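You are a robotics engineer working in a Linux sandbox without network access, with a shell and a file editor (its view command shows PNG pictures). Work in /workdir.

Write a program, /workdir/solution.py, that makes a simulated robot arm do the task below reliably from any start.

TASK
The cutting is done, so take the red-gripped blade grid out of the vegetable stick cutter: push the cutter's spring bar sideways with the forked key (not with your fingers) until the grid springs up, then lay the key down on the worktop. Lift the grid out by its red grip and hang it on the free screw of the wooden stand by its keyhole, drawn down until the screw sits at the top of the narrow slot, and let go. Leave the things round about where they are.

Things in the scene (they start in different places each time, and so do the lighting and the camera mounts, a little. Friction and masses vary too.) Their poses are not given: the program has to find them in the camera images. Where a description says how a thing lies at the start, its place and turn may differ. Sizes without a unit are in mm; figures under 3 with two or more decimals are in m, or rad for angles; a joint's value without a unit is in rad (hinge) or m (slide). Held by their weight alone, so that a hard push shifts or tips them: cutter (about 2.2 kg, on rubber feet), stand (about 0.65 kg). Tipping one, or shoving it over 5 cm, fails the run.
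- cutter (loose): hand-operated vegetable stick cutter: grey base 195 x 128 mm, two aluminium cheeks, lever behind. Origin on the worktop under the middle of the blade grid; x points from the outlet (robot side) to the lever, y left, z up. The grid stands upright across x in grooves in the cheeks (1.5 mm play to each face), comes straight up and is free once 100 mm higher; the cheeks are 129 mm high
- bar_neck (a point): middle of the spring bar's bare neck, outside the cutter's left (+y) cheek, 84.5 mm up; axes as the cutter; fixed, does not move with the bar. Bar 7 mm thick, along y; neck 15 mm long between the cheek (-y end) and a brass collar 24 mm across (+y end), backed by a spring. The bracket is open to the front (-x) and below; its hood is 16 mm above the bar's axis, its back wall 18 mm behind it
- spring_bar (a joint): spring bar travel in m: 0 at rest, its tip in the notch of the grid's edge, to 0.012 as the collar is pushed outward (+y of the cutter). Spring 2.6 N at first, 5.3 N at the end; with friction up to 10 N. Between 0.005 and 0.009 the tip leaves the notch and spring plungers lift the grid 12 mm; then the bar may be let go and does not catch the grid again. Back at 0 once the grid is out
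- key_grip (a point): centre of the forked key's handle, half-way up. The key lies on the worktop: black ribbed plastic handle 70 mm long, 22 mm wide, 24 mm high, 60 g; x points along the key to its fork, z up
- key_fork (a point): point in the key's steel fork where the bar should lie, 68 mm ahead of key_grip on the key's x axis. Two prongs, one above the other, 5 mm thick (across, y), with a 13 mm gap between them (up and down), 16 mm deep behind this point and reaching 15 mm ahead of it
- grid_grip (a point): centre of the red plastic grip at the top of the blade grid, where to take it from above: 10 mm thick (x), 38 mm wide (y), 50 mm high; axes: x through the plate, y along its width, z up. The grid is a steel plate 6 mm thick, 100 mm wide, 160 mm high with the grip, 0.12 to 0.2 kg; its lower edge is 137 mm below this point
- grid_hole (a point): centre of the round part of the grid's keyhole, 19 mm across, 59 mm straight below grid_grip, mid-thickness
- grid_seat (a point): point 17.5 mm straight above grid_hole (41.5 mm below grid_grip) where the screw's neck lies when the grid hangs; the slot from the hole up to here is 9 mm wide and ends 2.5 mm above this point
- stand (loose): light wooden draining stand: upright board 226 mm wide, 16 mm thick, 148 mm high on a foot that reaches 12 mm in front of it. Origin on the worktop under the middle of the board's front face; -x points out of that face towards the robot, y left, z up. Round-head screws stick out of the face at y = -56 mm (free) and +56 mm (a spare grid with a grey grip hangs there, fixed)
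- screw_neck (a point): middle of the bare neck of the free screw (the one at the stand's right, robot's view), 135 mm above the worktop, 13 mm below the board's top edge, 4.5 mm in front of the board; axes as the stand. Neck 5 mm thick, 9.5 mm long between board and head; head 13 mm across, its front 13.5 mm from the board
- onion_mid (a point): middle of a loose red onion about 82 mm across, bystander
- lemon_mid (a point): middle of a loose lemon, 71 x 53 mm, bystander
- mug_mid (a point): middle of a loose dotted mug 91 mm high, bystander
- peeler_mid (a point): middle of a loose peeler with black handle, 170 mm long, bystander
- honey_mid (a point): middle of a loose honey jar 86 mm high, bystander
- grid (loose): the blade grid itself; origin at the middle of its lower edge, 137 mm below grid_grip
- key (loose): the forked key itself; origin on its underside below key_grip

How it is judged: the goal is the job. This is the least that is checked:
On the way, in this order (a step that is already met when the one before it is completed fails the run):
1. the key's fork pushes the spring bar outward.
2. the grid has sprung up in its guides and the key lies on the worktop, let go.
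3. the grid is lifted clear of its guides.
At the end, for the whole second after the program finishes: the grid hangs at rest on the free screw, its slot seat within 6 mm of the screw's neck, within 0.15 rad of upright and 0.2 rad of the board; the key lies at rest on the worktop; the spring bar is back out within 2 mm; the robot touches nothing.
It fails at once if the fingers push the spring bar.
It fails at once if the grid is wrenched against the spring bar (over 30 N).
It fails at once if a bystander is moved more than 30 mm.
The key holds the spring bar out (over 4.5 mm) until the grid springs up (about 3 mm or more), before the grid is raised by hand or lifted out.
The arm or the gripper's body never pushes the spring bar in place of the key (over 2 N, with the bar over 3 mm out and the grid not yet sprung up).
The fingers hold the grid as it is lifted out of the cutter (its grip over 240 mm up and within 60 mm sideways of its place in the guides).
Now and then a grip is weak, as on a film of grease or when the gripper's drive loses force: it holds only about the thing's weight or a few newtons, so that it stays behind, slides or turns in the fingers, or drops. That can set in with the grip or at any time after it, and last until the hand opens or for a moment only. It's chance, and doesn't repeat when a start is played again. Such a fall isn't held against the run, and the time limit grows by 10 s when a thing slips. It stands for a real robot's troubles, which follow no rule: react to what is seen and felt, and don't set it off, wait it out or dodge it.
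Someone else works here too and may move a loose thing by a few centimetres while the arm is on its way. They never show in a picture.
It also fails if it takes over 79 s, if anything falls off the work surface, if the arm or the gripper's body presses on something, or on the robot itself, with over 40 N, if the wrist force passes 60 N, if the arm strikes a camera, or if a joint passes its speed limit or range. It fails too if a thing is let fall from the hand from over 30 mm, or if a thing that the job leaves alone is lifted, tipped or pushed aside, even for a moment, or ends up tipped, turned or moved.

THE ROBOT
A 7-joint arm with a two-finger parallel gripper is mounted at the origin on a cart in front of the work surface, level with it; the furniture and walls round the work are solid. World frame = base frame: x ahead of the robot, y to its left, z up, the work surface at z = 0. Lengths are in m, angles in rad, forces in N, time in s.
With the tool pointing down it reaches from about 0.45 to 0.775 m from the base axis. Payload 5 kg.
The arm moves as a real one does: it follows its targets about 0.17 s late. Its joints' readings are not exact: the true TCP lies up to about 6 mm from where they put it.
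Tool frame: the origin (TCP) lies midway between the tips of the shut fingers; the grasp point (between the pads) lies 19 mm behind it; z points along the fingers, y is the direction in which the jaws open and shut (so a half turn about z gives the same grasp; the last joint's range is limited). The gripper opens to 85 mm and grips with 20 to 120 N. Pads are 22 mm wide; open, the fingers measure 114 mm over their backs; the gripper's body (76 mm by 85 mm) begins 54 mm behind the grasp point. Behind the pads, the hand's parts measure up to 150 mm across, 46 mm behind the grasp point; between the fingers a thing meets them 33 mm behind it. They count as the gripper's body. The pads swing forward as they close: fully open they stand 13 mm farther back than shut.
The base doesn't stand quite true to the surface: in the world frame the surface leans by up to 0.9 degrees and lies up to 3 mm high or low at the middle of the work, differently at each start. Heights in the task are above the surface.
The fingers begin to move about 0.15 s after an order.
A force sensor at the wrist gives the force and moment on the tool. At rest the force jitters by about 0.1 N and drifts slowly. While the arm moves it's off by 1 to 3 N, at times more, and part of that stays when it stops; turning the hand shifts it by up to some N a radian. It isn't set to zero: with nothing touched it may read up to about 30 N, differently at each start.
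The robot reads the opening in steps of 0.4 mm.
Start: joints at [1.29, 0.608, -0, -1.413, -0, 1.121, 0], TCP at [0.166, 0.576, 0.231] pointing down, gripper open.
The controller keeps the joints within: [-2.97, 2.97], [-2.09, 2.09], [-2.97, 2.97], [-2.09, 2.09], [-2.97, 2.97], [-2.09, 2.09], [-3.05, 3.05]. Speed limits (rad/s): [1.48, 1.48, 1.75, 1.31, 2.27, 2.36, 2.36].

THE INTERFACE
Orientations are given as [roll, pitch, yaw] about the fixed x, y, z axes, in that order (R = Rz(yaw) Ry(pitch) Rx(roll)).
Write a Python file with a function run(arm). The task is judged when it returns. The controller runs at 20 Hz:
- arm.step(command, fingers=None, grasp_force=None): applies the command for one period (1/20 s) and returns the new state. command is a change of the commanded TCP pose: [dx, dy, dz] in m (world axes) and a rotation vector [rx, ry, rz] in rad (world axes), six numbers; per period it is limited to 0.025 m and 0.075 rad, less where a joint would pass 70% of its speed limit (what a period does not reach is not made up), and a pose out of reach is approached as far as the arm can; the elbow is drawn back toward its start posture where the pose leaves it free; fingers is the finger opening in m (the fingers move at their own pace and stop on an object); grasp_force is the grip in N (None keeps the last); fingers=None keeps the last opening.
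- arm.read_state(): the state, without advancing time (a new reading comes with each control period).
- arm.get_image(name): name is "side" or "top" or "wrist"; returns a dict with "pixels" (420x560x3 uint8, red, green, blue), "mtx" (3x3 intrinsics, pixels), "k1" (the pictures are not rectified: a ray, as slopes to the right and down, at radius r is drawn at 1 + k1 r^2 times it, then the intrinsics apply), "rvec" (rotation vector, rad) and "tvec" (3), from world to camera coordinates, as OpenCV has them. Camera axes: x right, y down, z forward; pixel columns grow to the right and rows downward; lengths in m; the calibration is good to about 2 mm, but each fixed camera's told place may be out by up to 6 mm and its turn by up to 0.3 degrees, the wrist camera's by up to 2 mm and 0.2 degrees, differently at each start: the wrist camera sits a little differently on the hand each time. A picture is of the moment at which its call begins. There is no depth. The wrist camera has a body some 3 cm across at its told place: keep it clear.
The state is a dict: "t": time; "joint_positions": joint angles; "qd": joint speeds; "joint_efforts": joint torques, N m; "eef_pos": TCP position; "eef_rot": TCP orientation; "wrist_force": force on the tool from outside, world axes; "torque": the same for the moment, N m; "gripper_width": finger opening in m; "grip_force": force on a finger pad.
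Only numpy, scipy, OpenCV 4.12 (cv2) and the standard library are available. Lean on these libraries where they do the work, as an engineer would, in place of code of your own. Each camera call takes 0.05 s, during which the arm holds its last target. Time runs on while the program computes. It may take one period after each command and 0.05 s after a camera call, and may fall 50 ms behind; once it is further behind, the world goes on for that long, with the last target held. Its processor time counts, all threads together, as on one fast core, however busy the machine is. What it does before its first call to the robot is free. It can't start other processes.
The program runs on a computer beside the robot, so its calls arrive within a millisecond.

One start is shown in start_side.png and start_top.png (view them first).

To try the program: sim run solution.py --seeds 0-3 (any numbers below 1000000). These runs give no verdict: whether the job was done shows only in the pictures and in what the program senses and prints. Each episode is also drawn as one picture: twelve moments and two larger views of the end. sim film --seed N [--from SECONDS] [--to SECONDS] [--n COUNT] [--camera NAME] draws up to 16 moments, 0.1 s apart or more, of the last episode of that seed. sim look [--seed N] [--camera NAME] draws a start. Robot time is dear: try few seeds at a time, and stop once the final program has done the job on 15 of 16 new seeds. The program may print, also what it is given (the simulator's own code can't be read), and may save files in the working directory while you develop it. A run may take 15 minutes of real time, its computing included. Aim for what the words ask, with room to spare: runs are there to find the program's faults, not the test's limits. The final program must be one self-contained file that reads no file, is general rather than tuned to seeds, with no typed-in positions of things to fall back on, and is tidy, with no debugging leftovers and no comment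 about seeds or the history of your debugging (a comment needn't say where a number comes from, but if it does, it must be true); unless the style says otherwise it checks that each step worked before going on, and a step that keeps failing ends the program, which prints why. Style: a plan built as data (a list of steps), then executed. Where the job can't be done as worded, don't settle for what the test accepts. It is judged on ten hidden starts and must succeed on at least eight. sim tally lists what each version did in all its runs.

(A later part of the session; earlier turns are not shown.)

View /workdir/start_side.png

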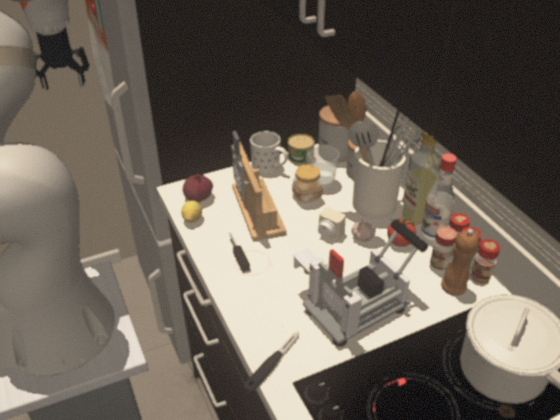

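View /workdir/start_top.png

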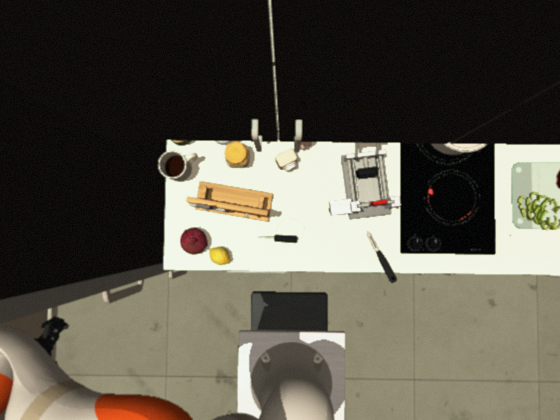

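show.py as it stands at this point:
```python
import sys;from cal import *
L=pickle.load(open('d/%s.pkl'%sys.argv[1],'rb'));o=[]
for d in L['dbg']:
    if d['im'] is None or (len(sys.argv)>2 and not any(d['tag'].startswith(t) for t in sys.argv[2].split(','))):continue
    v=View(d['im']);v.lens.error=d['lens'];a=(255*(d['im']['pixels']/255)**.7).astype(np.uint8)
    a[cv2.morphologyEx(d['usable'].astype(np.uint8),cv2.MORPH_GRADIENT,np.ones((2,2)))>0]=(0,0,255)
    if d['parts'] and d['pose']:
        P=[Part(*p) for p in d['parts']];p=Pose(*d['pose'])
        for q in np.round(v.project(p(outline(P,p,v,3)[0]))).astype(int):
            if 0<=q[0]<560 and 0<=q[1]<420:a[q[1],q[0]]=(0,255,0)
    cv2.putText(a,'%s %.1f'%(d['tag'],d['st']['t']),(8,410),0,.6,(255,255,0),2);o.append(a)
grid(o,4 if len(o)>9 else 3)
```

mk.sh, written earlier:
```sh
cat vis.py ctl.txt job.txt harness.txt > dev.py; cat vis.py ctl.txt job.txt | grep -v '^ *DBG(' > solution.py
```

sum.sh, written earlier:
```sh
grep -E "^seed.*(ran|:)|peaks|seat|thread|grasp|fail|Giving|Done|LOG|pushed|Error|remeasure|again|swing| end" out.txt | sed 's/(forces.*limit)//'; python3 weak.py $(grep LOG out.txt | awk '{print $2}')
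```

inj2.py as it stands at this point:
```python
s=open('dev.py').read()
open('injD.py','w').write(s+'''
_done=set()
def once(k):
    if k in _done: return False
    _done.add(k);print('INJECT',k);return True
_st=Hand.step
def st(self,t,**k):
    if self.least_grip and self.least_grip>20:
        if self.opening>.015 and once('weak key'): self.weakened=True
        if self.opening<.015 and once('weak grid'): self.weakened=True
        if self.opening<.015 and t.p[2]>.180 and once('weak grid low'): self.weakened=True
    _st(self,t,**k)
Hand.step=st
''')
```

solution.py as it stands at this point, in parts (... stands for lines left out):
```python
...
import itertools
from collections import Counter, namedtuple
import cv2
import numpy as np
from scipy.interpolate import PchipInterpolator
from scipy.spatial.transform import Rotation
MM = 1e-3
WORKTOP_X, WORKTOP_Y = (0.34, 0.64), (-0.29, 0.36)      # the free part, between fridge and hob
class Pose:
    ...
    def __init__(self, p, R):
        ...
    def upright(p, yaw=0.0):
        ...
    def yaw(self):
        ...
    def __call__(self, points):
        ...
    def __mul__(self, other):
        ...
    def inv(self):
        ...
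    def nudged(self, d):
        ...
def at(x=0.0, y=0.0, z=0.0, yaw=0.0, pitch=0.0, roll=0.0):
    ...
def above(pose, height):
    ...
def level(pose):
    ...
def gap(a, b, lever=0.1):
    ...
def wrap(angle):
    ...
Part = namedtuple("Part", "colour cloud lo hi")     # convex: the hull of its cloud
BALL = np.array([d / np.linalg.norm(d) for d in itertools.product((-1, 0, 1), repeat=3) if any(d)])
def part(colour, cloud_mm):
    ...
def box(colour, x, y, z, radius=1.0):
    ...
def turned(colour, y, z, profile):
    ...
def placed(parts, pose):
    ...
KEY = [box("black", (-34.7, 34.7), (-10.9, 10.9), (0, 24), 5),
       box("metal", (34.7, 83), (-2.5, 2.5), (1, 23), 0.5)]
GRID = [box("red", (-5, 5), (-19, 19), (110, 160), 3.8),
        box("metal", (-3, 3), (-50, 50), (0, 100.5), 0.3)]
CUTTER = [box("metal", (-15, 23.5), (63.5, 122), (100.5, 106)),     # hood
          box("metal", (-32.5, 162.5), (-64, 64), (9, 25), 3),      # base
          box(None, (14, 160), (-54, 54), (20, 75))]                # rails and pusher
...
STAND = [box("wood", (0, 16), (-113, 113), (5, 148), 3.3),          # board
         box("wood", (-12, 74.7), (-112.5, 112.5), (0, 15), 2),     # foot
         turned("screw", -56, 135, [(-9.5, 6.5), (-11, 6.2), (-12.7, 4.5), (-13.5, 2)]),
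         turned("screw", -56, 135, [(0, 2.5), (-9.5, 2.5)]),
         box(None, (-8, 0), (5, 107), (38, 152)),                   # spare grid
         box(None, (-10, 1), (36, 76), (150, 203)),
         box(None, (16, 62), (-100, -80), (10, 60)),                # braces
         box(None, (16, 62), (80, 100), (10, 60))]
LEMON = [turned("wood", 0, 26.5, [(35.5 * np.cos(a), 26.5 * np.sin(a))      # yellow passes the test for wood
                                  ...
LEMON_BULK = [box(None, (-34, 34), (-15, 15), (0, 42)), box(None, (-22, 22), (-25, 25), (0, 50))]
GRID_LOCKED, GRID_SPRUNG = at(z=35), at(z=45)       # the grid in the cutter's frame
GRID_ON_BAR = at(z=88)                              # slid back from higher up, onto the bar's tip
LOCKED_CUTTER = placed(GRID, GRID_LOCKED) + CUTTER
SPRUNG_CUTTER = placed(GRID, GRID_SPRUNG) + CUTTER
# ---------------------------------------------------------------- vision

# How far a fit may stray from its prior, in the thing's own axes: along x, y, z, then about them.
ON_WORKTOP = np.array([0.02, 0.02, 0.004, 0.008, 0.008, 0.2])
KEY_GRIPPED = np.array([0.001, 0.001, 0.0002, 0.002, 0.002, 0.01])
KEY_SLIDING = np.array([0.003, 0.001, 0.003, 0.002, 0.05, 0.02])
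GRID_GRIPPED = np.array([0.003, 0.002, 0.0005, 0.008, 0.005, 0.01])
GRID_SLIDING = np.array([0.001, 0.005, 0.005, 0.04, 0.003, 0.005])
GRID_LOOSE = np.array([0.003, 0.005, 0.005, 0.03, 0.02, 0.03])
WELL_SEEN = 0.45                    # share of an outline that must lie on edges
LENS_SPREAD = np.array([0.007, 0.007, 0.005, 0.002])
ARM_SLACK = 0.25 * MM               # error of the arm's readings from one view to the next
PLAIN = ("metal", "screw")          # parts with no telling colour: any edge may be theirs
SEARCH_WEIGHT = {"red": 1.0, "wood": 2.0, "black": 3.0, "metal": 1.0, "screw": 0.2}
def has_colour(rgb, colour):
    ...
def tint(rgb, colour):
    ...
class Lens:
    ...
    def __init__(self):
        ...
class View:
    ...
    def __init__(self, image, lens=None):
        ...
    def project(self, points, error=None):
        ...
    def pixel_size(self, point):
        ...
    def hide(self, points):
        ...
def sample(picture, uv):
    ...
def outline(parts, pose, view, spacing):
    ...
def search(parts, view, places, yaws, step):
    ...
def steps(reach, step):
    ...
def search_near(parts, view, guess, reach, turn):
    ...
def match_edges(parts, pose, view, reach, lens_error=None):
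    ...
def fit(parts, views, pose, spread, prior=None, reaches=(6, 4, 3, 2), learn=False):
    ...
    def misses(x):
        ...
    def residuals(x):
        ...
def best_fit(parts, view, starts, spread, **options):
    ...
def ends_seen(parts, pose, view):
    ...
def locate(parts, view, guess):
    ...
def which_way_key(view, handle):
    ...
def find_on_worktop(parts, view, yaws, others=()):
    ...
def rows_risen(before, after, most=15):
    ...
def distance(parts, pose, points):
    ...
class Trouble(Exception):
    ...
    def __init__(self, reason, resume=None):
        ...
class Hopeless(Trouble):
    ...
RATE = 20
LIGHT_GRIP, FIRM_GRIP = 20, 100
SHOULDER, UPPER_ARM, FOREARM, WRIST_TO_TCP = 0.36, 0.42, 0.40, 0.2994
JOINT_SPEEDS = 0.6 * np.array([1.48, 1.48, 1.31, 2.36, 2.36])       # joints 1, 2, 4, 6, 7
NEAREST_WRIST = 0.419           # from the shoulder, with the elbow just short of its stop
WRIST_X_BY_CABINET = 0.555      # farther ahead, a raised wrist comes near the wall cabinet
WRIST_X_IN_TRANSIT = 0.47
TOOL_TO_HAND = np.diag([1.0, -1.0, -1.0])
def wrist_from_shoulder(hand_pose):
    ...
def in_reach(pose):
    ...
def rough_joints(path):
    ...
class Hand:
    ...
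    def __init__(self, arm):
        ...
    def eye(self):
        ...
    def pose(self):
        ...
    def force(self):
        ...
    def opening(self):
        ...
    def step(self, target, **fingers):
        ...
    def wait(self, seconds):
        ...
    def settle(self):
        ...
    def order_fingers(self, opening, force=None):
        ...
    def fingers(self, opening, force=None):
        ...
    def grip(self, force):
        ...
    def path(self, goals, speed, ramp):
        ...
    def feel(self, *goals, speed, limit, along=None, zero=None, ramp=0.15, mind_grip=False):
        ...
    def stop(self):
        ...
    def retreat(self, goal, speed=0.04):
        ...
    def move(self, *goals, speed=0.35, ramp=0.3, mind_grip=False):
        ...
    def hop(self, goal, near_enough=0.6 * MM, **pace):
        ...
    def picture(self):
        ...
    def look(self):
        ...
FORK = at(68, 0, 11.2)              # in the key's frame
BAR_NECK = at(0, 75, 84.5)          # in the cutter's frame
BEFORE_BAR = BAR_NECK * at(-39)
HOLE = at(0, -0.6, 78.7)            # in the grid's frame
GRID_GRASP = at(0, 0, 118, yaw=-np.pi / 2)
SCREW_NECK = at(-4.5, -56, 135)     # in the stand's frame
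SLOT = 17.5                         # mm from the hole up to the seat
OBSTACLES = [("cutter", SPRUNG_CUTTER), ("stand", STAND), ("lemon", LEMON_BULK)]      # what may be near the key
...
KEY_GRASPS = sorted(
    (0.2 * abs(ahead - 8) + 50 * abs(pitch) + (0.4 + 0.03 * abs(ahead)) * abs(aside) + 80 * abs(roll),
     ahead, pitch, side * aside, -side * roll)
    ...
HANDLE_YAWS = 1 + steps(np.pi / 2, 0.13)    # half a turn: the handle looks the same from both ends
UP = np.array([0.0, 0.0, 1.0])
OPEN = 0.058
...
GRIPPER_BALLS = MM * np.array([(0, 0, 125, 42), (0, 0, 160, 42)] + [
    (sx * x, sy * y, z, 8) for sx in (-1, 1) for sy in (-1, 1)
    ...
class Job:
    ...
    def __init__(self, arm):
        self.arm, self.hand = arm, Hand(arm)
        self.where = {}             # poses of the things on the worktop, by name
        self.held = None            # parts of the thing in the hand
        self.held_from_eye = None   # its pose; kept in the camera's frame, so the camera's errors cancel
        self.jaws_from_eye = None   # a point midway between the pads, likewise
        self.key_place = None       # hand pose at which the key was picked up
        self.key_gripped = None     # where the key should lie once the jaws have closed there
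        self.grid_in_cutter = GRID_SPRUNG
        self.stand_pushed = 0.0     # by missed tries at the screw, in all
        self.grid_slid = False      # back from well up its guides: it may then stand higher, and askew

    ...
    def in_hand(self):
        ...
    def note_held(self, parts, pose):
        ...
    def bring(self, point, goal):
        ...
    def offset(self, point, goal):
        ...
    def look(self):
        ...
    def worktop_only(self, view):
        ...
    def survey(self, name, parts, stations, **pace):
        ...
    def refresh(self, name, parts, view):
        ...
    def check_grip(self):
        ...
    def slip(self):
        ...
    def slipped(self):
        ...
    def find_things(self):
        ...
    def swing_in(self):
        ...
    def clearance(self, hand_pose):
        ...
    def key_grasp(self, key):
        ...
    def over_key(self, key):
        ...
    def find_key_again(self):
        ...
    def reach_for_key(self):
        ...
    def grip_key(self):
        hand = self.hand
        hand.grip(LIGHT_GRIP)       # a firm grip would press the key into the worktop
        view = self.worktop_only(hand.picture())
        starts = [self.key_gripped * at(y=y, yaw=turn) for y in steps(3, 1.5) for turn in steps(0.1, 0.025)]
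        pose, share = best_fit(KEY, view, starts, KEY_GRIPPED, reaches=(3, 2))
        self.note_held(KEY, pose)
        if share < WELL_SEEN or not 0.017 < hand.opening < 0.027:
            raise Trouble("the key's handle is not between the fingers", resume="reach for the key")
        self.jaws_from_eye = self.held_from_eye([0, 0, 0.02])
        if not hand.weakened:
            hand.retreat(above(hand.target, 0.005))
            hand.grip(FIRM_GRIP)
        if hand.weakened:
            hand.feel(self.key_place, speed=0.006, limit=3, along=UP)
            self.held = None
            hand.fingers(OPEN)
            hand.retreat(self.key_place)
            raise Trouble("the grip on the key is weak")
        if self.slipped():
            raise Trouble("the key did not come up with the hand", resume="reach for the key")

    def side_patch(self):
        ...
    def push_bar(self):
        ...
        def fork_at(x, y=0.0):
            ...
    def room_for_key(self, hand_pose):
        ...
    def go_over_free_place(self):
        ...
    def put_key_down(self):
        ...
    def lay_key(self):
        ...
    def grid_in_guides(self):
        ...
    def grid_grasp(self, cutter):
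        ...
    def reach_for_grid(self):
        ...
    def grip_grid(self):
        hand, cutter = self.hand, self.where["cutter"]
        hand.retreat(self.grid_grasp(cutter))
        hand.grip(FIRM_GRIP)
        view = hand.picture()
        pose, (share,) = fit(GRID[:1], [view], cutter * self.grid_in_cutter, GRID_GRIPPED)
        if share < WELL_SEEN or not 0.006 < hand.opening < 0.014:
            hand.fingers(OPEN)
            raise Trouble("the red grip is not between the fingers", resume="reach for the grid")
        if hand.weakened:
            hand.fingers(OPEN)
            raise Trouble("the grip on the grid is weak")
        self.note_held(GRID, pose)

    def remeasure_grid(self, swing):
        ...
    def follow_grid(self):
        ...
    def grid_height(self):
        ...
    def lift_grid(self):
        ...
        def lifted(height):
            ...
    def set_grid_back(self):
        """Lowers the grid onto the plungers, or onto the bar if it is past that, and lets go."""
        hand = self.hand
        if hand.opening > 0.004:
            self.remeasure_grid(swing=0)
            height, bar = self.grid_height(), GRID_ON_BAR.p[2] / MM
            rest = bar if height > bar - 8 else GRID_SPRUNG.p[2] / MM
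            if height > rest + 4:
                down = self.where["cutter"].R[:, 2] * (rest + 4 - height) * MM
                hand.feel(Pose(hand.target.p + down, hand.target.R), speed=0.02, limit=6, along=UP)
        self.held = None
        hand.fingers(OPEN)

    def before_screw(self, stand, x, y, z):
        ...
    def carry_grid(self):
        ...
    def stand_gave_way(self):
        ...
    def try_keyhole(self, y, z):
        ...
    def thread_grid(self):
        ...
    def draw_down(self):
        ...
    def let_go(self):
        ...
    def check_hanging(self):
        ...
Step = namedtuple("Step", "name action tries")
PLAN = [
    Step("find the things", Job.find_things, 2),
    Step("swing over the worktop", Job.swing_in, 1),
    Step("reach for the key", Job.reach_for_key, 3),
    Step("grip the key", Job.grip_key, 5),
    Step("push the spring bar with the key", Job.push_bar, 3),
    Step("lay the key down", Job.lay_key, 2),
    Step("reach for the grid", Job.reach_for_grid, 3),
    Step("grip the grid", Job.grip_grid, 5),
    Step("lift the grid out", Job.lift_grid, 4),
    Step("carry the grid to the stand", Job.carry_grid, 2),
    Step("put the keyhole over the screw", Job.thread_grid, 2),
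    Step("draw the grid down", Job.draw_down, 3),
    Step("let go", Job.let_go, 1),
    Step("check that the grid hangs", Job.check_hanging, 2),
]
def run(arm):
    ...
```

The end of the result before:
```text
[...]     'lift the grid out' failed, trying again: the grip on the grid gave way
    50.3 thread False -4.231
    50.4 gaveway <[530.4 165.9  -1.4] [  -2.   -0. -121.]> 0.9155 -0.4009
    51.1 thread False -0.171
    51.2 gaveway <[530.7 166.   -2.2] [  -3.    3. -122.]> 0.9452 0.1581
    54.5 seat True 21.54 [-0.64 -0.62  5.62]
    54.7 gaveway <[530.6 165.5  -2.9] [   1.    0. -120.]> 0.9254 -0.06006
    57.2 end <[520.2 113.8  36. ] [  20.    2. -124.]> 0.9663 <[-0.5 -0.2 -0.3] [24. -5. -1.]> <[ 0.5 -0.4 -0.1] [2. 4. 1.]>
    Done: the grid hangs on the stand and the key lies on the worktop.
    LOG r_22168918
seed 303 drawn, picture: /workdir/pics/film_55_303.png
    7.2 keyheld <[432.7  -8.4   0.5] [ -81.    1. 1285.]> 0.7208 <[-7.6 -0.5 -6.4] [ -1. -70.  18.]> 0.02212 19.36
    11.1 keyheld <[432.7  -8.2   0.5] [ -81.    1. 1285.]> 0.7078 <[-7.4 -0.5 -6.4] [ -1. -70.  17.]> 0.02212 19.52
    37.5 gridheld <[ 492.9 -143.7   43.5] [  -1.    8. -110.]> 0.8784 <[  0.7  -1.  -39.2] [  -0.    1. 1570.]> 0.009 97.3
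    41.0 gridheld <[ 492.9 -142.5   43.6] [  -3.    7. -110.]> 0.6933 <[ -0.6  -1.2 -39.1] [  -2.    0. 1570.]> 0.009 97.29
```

```bash
cd /workdir && cat t7.py | head -30; cat > t8.py <<'EOF'
import sys,pickle
from dev import *
from dev import _f
L=pickle.load(open('d/%s.pkl'%sys.argv[1],'rb'))
for d in L['dbg']:
    if d['tag']=='gridheld':
        le=Lens();le.error=d['lens'];v=View(d['im'],le);p=Pose(*d['pose'])
        for dz in(-4,-2,0,2,4,6,8):
            q,s=fit(GRID[:1],[v],p*at(z=dz),GRID_GRIPPED);print(dz,_f(p.inv()*q),s)
        q,s=fit(GRID[:1],[v],p,GRID_GRIPPED*[1,1,10,1,1,1]);print('free',_f(p.inv()*q),s)
EOF
python3 t8.py r_22168918; python3 show.py r_22168918 gridheld; grep -n "DBG('guides" -B8 -A6 job.txt
```

View /workdir/pics/a.png

```text
from t2 import *
import solution as S,os
np.set_printoptions(precision=1)
class H: pass
def job(v):
    j=S.Job.__new__(S.Job);h=j.hand=H();st=v.d['st'];h.pose=Pose(st['eef_pos'],Rotation.from_euler('xyz',st['eef_rot']).as_matrix()@S.TOOL_TO_HAND)
    h.eye=(h.pose.inv()*v.camera).nudged(np.r_[0,0,0,v.lens.error[:3]]);h.picture=lambda:v;j.worktop_only=lambda v:v;return j
for r in sorted(os.listdir('d')):
    r=r[:-4]
    if r<'r_2189' or r[0]!='r':continue
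    A=sorted(views(r,'keyheld',1)+views(r,'gridheld',1)+views(r,'slip',1),key=lambda v:v.d['st']['t']);o=[];last=None
    for v in A:
        j=job(v);t=v.d['tag']
        if t=='keyheld':
            g=Pose(*v.d['pose']);g=g*at(yaw=-(j.hand.pose.inv()*g).yaw)
            p,sh=best_fit(S.KEY,v,[g*at(y=y,yaw=a) for y in steps(3,1.5) for a in steps(.1,.025)],KEY_GRIPPED,reaches=(3,2));j.note_held(S.KEY,p);o.append('K%.2f/%d'%(sh,1000*(g.inv()*p).yaw))
        elif t=='gridheld':
            p,(sh,)=fit(GRID[:1],[v],Pose(*v.d['pose']),GRID_GRIPPED);j.note_held(S.GRID,p);o.append('G%.2f'%sh)
        else:
            j.held,j.held_from_eye=held;o.append('%.0f(%d)'%(j.slip()*1000,ends_seen(j.held,j.hand.pose*j.in_hand,v)))
            if j.held is S.GRID:last=j
        held=j.held,j.held_from_eye
    if last:
        a=last.in_hand*S.HOLE;last.jaws_from_eye=last.held_from_eye([0,0,.13]);last.remeasure_grid(.24);o.append(str((a.inv()*last.in_hand*S.HOLE).p*1000))
    print(r,*o)
-4 <[-0.1  1.1 -3.8] [-2. -0.  0.]> [np.float64(0.7083333333333334)]
-2 <[-0.1  0.5 -1.8] [-2.  0.  0.]> [np.float64(0.7808219178082192)]
0 <[-0.  -0.1  0.1] [-0.  0. -0.]> [np.float64(0.8783783783783784)]
2 <[ 0.  -0.8  1.7] [ 4.  0. -1.]> [np.float64(0.8933333333333333)]
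4 <[ 0.1 -2.5  3.7] [ 6.  0. -3.]> [np.float64(0.8289473684210527)]
6 <[ 0.2 -2.   5.9] [ 4. -1. -1.]> [np.float64(0.6538461538461539)]
8 <[ 0.2 -2.6  7.9] [ 5. -1. -0.]> [np.float64(0.620253164556962)]
free <[-0.  -0.2  0.4] [ 1.  0. -0.]> [np.float64(0.8533333333333334)]
-4 <[-0.1  1.3 -3.8] [-2.  0.  0.]> [np.float64(0.6527777777777778)]
-2 <[-0.1  0.7 -1.8] [-1.  0. -0.]> [np.float64(0.7027027027027027)]
0 <[-0.  -0.   0.2] [-0.  0.  0.]> [np.float64(0.72)]
2 <[-0.  -0.5  2.3] [-1.  1. -0.]> [np.float64(0.8157894736842105)]
4 <[ 0.1 -1.3  3.9] [ 3.  0. -2.]> [np.float64(0.8441558441558441)]
6 <[ 0.1 -2.2  5.6] [ 7.  0. -4.]> [np.float64(0.8589743589743589)]
8 <[ 0.3 -4.   7.6] [ 9. -0. -3.]> [np.float64(0.7721518987341772)]
free <[ 0.1 -1.2  3.6] [ 2.  0. -2.]> [np.float64(0.8181818181818182)]
337-        cutter, views = self.where["cutter"], []
338-        for station in (at(-15, 20, 265, -np.pi / 2), at(-70, 50, 275, -np.pi / 2)):
339-            self.hand.hop(level(cutter) * station)
340-            views.append(self.hand.look())
341-        cutter, _ = locate(CUTTER, views[-1], cutter)
342-        starts = [GRID_SPRUNG] + [GRID_ON_BAR * at(z=-50 * roll, roll=roll) for roll in (0, 0.05, 0.1)]
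343-        fits = [fit(GRID[:1], views, cutter * start, GRID_LOOSE, reaches=(12, 6, 3, 2)) for start in starts]
344-        grid, shares = max(fits, key=lambda f: min(f[1]))
345:        DBG('guides', views[-1], GRID, grid, shares, cutter.inv() * grid)
346-        if min(shares) < WELL_SEEN:
347-            raise Hopeless("the grid has fallen out of its guides")
348-        return GRID_SPRUNG if gap(cutter.inv() * grid, GRID_SPRUNG) < 8 * MM else cutter.inv() * grid
349-
350-    def grid_grasp(self, cutter):
351-        return cutter * self.grid_in_cutter * GRID_GRASP * at(y=-self.hand.eye(self.jaws_from_eye)[1] / MM)
```

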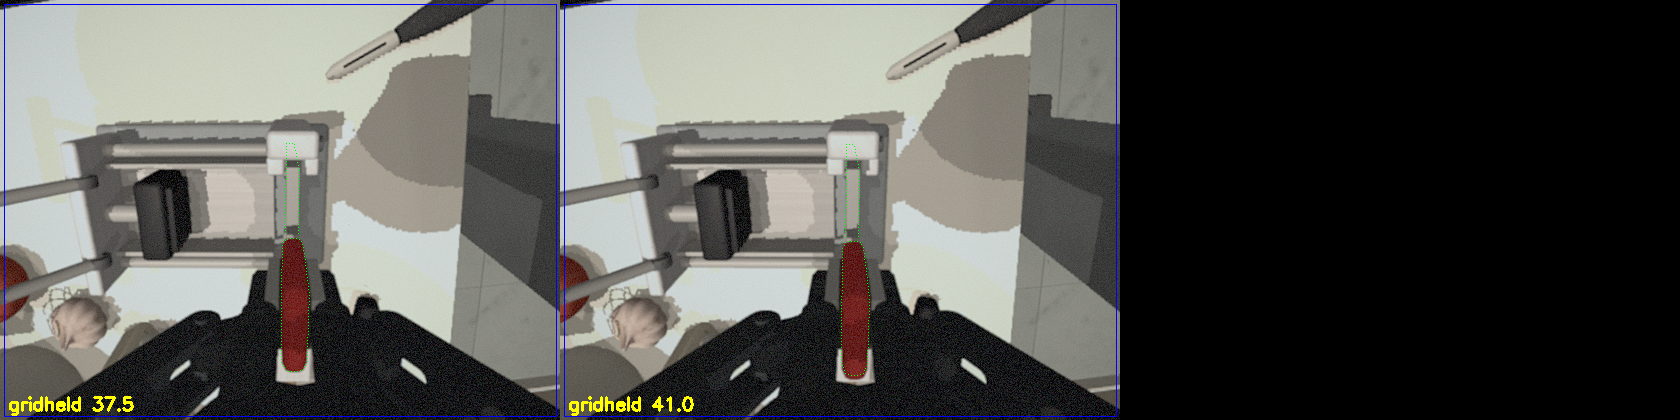

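```bash
cd /workdir && cat > ed2.py <<'EOF'
exec(open('ed.py').read().split("sub('ctl")[0])
sub('vis.py',[("GRID_SLIDING = ","GRID_REGRIPPED = np.array([0.003, 0.002, 0.005, 0.008, 0.005, 0.01])\nGRID_SLIDING = ")])
sub('job.txt',[
('''        pose, (share,) = fit(GRID[:1], [view], cutter * self.grid_in_cutter, GRID_GRIPPED)
''','''        heights, spread = ((0, 5, 10), GRID_REGRIPPED) if self.grid_raised else ((0,), GRID_GRIPPED)
        pose, share = best_fit(GRID[:1], view, [cutter * self.grid_in_cutter * at(z=z) for z in heights], spread)
'''),
('''        self.grid_slid = False      # back from well up its guides: it may then stand higher, and askew
''','''        self.grid_raised = False    # and let go again: the bar's friction may then hold it a little high
        self.grid_slid = False      # back from well up its guides: it may then stand at any height, and askew
'''),
('''        starts = [GRID_SPRUNG] + [GRID_ON_BAR * at(z=-50 * roll, roll=roll) for roll in (0, 0.05, 0.1)]
''','''        starts = ([GRID_SPRUNG * at(z=z) for z in (0, 15, 30)]
                  + [GRID_ON_BAR * at(z=-50 * roll, roll=roll) for roll in (0, 0.05, 0.1)])
'''),
('''            rest = bar if height > bar - 8 else GRID_SPRUNG.p[2] / MM
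            if height > rest + 4:
                down = self.where["cutter"].R[:, 2] * (rest + 4 - height) * MM
''','''            rest = bar + 4 if height > bar - 8 else GRID_SPRUNG.p[2] / MM
            if height > rest:
                down = self.where["cutter"].R[:, 2] * (rest - height) * MM
'''),
('''along=UP)
        self.held = None
        hand.fingers(OPEN)

    def before_screw''','''along=UP)
        self.held, self.grid_raised = None, True
        hand.fingers(OPEN)

    def before_screw'''),
])
EOF
python3 ed2.py && sh mk.sh && awk 'length>120' solution.py; python3 inj2.py
sed "s/t.p\[2\]>.180 and once('weak grid low')/t.p[2]>.200 and once('weak grid mid')/" injD.py > injE.py
sim run injD.py --seeds 302 > out.txt; sim run injE.py --seeds 301 >> out.txt; sh sum.sh; grep -E 'gridheld' out.txt
```

```text
seed 302: ran (60.58 s, 2.98 s of it while the program computed)
  peaks : {'wrist_N': 13.08, 'joint_speed': 0.58}; upsets: ['key was moved 35 mm at 3.0 s']
    6.1 grasp <[8. 0. 5.] [0. 0. 0.]> 0.04948
    INJECT weak key
    'grip the key' failed, trying again: the grip on the key is weak
    21.7 pushed 15.5 8 [-0.3  -5.02 -0.6 ]
    35.1 sprung? 0.8864 0.7596
    INJECT weak grid
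    'grip the grid' failed, trying again: the grip on the grid is weak
    'grip the grid' failed, trying again: the grip on the grid is weak
    INJECT weak grid low
    40.9 remeasure <[ 545.4 -183.9   53. ] [ 9. -0. 23.]> [0.72] <[  1.   -1.1 -39.1] [  -0.    1. 1572.]>
    'lift the grid out' failed, trying again: the grip on the grid gave way
    53.1 thread False -4.172
    53.3 gaveway <[526.9 197.   -0.8] [ -7.  -1. 179.]> 0.9714 0.007122
    54.0 thread False -0.1637
    54.1 gaveway <[527.1 197.1  -1.4] [ -1.   0. 181.]> 1 0.5105
    56.6 seat True 16.86 [-0.59 -0.1   4.08]
    56.7 gaveway <[527.3 196.9  -2.1] [ -4.  -2. 180.]> 1 0.3675
    59.2 end <[532.8 139.4  37.6] [-35.  -4. 187.]> 0.8817 <[-0.7  1.2  0.3] [-33.  -5.   4.]> <[ 0.  -0.4  0. ] [2. 3. 2.]>
    Done: the grid hangs on the stand and the key lies on the worktop.
    LOG r_22185749
seed 302 drawn, picture: /workdir/pics/film_56_302.png
seed 301: ran (65.56 s, 3.71 s of it while the program computed)
  peaks : {'wrist_N': 8.56, 'joint_speed': 0.59}; upsets: ['key was moved 23 mm at 3.0 s']
    6.2 grasp <[16.  -7.   6.5] [ -0. 140.  -0.]> 0.01161
    INJECT weak key
    'grip the key' failed, trying again: the grip on the key is weak
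    21.3 pushed 15.5 9 [ 0.27 -5.48  0.07]
    34.5 sprung? 0.7964 0.7219
    INJECT weak grid
    'grip the grid' failed, trying again: the grip on the grid is weak
    INJECT weak grid mid
    38.8 remeasure <[ 531.9 -181.3   71.1] [ 12.  14. 185.]> [0.59] <[  0.9  -0.  -39.3] [  -0.   -1. 1571.]>
    'lift the grid out' failed, trying again: the grip on the grid gave way
    43.6 guides <[ 532.3 -180.9   41.7] [  9.  13. 188.]> [0.82 0.9 ] <[-0.6 -1.1 45.5] [0. 4. 4.]>
    47.1 sprung? 0.7636 0.7152
    58.0 thread False -4.186
    58.1 gaveway <[509.3 188.8  -5. ] [ 4. -0.  7.]> 0.9286 -1.384
    58.8 thread False -0.1709
    58.9 gaveway <[509.1 188.8  -3.6] [ 6. 11.  8.]> 0.9394 0.05916
    61.5 seat True 17.45 [-0.45 -0.63  4.31]
    61.7 gaveway <[509.  188.5  -3.6] [ 7. 11.  8.]> 0.9189 -0.1192
    64.2 end <[505.8 130.6  35.7] [-12.  10.  14.]> 0.8421 <[-1.1 -0.2  1.4] [-19.  -6.   2.]> <[ 0.6  0.  -0.5] [1. 5. 1.]>
    Done: the grid hangs on the stand and the key lies on the worktop.
    LOG r_22196238
seed 301 drawn, picture: /workdir/pics/film_57_301.png
r_22185749 4 [(7.5, 0.7), (38.1, 6.3), (38.1, 6.2), (38.2, 6.2)]
    39.8 gridheld <[ 545.8 -183.8   43.6] [ 9. -1. 21.]> 0.8514 <[  0.9  -1.  -39.3] [  -0.    0. 1570.]> 0.009 97.29
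    43.5 gridheld <[ 545.8 -184.    44. ] [10. -1. 21.]> 0.8133 <[  1.2  -1.  -38.9] [   1.    0. 1570.]> 0.009 97.3
    37.4 gridheld <[ 531.4 -181.5   41.3] [ 11.  15. 185.]> 0.8784 <[  1.1  -0.1 -39.2] [  -0.   -0. 1571.]> 0.009 97.29
    48.2 gridheld <[ 531.6 -182.3   41.2] [ 10.   7. 180.]> 0.8533 <[  1.4  -0.1 -38.9] [   1.   -0. 1569.]> 0.009 97.39
```

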